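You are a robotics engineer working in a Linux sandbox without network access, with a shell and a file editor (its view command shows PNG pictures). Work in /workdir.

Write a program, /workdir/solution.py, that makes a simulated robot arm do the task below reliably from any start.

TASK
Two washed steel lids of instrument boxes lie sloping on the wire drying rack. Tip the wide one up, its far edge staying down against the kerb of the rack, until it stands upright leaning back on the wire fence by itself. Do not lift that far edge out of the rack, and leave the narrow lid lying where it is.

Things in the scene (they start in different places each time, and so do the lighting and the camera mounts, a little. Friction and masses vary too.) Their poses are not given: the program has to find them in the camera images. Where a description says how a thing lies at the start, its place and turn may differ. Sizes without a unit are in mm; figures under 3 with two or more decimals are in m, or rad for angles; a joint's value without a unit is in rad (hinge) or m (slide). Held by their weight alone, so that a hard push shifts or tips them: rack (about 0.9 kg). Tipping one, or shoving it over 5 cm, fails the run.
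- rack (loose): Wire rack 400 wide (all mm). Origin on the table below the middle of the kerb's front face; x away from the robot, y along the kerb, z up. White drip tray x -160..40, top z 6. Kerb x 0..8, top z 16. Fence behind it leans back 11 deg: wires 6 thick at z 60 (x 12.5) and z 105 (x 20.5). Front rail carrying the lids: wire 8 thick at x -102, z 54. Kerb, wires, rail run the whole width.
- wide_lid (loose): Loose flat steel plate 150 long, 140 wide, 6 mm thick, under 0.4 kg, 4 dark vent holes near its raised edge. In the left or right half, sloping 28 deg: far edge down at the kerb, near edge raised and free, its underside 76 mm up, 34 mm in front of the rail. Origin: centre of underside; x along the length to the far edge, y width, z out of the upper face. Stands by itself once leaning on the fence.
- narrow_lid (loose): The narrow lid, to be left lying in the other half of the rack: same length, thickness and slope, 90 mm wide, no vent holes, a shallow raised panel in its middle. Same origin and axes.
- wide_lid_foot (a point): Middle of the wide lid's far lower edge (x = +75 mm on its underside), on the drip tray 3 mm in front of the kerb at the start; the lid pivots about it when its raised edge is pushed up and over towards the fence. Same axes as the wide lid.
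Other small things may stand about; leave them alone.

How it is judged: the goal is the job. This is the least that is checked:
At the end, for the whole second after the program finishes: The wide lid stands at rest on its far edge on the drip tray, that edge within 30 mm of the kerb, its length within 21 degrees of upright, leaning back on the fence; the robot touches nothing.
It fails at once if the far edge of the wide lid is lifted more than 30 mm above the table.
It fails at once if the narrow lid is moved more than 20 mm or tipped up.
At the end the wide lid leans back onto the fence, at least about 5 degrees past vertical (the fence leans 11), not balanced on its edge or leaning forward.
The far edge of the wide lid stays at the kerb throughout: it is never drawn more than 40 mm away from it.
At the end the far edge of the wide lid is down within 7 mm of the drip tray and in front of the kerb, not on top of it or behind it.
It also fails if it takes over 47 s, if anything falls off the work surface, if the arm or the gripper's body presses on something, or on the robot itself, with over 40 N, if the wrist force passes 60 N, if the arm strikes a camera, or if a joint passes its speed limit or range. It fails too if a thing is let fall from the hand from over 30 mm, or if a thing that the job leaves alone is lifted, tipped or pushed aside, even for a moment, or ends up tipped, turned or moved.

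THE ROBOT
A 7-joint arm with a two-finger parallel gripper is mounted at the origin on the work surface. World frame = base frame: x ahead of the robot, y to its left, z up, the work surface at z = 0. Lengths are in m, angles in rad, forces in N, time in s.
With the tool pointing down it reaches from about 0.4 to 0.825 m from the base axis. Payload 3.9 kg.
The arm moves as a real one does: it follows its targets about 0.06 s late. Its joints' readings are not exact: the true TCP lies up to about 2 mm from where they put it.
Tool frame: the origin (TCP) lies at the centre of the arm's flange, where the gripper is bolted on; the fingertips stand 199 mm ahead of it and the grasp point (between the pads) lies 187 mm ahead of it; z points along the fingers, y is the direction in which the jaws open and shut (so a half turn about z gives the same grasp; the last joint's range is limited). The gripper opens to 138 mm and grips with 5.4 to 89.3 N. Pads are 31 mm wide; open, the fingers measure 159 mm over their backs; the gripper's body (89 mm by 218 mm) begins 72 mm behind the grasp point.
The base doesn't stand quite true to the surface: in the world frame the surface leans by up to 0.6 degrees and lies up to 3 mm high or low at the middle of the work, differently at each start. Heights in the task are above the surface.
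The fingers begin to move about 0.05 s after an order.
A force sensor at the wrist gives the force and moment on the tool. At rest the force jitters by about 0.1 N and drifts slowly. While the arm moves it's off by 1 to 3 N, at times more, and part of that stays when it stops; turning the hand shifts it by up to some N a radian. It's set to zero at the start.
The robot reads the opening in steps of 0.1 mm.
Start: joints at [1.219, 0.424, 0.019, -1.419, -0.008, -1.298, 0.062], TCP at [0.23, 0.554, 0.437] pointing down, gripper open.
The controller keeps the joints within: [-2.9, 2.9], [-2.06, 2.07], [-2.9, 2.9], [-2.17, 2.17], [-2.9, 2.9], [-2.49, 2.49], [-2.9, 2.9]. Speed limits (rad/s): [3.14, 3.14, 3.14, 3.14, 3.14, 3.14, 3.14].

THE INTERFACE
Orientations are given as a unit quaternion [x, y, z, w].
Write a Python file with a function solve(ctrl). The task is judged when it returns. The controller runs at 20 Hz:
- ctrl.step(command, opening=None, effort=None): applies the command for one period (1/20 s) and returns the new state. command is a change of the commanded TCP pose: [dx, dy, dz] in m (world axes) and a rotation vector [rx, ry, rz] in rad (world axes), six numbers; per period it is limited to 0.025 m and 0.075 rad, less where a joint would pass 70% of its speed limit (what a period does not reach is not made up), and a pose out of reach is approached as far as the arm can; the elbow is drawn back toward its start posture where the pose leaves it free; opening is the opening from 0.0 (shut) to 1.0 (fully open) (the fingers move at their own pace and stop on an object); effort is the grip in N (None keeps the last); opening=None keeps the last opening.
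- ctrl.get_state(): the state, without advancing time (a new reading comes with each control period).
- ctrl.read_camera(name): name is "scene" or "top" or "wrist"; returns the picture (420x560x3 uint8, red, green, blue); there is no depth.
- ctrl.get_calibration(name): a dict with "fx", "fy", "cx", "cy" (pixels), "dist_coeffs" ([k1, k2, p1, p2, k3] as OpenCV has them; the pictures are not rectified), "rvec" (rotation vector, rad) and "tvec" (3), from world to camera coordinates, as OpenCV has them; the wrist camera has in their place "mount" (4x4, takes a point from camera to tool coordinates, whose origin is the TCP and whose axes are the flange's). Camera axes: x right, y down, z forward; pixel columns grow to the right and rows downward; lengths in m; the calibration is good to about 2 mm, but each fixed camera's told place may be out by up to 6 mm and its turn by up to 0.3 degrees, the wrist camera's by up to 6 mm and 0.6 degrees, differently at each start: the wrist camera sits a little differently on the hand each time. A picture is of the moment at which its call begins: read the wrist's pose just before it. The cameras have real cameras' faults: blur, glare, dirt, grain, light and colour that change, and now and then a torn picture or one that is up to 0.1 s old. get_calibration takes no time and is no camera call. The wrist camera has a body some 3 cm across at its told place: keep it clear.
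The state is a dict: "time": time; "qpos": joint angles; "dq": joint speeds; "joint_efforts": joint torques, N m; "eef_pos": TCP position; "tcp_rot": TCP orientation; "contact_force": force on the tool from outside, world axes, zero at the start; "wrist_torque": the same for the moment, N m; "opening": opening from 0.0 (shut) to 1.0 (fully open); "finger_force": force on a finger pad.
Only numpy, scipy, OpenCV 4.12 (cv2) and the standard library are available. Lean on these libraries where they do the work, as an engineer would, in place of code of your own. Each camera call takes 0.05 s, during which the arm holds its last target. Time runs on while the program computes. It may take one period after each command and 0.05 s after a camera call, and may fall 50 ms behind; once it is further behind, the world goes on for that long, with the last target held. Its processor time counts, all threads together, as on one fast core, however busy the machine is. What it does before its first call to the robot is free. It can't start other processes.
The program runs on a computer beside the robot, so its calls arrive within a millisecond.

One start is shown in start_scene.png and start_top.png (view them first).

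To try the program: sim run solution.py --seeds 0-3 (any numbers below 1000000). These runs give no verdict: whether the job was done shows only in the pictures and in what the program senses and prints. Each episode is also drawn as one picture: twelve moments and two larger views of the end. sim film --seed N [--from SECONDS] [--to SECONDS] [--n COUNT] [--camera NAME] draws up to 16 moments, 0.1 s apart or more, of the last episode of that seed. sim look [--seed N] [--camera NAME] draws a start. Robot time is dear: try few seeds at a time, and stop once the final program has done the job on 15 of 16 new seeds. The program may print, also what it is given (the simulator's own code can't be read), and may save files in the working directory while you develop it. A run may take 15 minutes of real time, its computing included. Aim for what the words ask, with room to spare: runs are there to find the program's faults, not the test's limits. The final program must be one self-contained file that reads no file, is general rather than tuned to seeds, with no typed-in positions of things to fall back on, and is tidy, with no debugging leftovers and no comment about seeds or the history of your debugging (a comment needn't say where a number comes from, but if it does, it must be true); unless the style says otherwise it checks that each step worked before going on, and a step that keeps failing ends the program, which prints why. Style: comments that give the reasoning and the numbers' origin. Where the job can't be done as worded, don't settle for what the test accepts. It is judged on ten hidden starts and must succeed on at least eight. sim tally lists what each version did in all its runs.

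View /workdir/start_scene.png

View /workdir/start_top.png

```bash
cd /workdir; ls -la; sim --help; sim run --help; sim look --help; sim film --help; nproc; python3 -V
```

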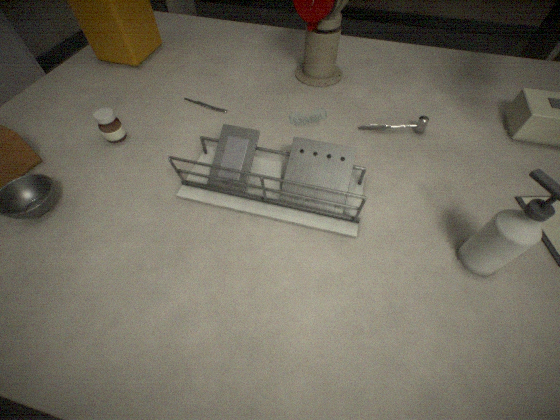

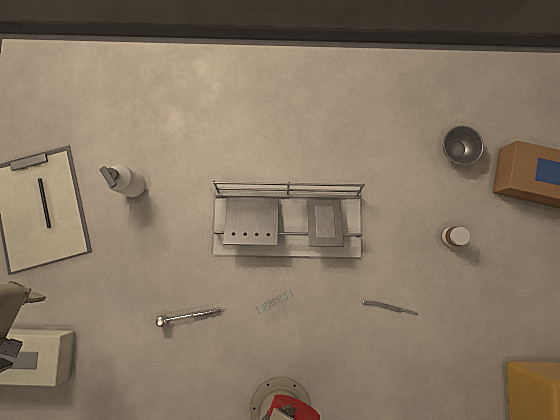

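```text
total 780
drwxr-xr-x  3 agent agent   4096 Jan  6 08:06 .
drwxr-xr-x 23 root  root    4096 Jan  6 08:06 ..
drwxr-xr-x  2 agent agent   4096 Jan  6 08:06 pics
-rw-r--r--  1 agent agent 435631 Jan  1  1970 start_scene.png
-rw-r--r--  1 agent agent 344899 Jan  1  1970 start_top.png
usage: sim [-h] {run,look,film,tally} ...

positional arguments:
  {run,look,film,tally}

options:
  -h, --help            show this help message and exit
usage: sim run [-h] [--seeds SEEDS] [--film] program

positional arguments:
  program

options:
  -h, --help     show this help message and exit
  --seeds SEEDS
  --film
usage: sim look [-h] [--seed SEED] [--camera CAMERA]

options:
  -h, --help       show this help message and exit
  --seed SEED
  --camera CAMERA
usage: sim film [-h] [--seed SEED] [--from START] [--to STOP] [--n N]
                [--camera CAMERA]

options:
  -h, --help       show this help message and exit
  --seed SEED
  --from START
  --to STOP
  --n N
  --camera CAMERA
4
Python 3.13.15
```

```bash
cd /workdir; for s in 1 2 3 4 5 6; do sim look --seed $s --camera top; done; sim look --seed 1 --camera wrist;  sim look --seed 1; ls pics; python3 -c "import matplotlib"; python3 -c "import scipy,cv2;print(scipy.__version__)"
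```

```bash
cd /workdir; mkdir -p dev; cat > dev/p0.py <<'E'
import numpy as np, cv2
def solve(ctrl):
    np.set_printoptions(precision=4,suppress=True)
    print(ctrl.get_state())
    for n in ("scene","top","wrist"):
        print(n,ctrl.get_calibration(n))
        cv2.imwrite(f"dev/p0_{n}.png",ctrl.read_camera(n)[:,:,::-1])
E
sim run dev/p0.py --seeds 0
```

```text
picture: /workdir/pics/look_1.png
picture: /workdir/pics/look_2.png
picture: /workdir/pics/look_3.png
picture: /workdir/pics/look_4.png
picture: /workdir/pics/look_5.png
picture: /workdir/pics/look_6.png
picture: /workdir/pics/look_7.png
picture: /workdir/pics/look_8.png
look_1.png
look_2.png
look_3.png
look_4.png
look_5.png
look_6.png
look_7.png
look_8.png
1.16.1
Traceback (most recent call last):
  File "<string>", line 1, in <module>
    import matplotlib
ModuleNotFoundError: No module named 'matplotlib'
```

```text
seed 0: ran (1.45 s)
  peaks (forces smoothed over 0.04 s; joint_speed as a share of its limit): {'wrist_N': 0.68, 'joint_speed': 0.01}
  printed:
    {'time': 0.0, 'qpos': array([ 1.2202,  0.4338,  0.026 , -1.4205, -0.0032, -1.2942,  0.0643]), 'dq': array([-0.0018, -0.0116, -0.0032,  0.0144, -0.0027, -0.0001,  0.0007]), 'joint_efforts': array([ -0.0547, -28.4604,  -1.6735,  20.2533,  -0.9653,  -0.108 ,
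             0.0147]), 'eef_pos': array([0.2268, 0.5582, 0.4307]), 'tcp_rot': array([ 0.8308,  0.5565, -0.0051, -0.0011]), 'contact_force': array([0., 0., 0.]), 'wrist_torque': array([-0.0026, -0.0017, -0.004 ]), 'finger_force': 0.0, 'opening': 1.0002762029364733}
    scene {'fx': 287.7, 'fy': 287.7, 'cx': 279.5, 'cy': 209.5, 'dist_coeffs': array([-0.0076,  0.0103,  0.    ,  0.    ,  0.    ]), 'rvec': array([ 1.5522,  2.2027, -0.6877]), 'tvec': array([ 0.1627, -0.4158,  0.9594])}
    top {'fx': 428.39124999999996, 'fy': 428.39124999999996, 'cx': 276.79625000000004, 'cy': 189.97875, 'dist_coeffs': array([0., 0., 0., 0., 0.]), 'rvec': array([ 2.1146, -2.1308,  0.1941]), 'tvec': array([0.0182, 0.5832, 1.0925])}
    wrist {'fx': 341.91499999999996, 'fy': 341.46000000000004, 'cx': 277.7675, 'cy': 210.31375, 'dist_coeffs': array([-0.0522,  0.0589,  0.0002,  0.0008, -0.0194]), 'mount': array([[ 0.001 , -0.9654, -0.261 ,  0.0772],
           [ 1.    ,  0.001 ,  0.0001, -0.0159],
           [ 0.0001, -0.261 ,  0.9654,  0.0196],
           [ 0.    ,  0.    ,  0.    ,  1.    ]])}
1 run
```

```bash
cd /workdir; python3 -c "
import cv2,numpy as np
ims=[cv2.imread(f'pics/look_{i}.png') for i in range(1,9)]
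print([i.shape for i in ims])
ims=[cv2.resize(i,(560,420)) for i in ims]+[cv2.imread('dev/p0_wrist.png')]
cv2.imwrite('dev/m.png',np.vstack([np.hstack(ims[i:i+3]) for i in (0,3,6)]))
a=cv2.imread('start_top.png')[160:280,190:390];b=cv2.imread('start_scene.png')[115:245,165:375]
cv2.imwrite('dev/z.png',np.vstack([cv2.resize(a,(1200,720),interpolation=cv2.INTER_CUBIC),cv2.resize(b,(1200,740),interpolation=cv2.INTER_CUBIC)]))
"; ls pics
```

View /workdir/dev/m.png

View /workdir/dev/z.png

```text
[(420, 560, 3), (420, 560, 3), (420, 560, 3), (420, 560, 3), (420, 560, 3), (420, 560, 3), (420, 560, 3), (420, 560, 3)]
look_1.png
look_2.png
look_3.png
look_4.png
look_5.png
look_6.png
look_7.png
look_8.png
```

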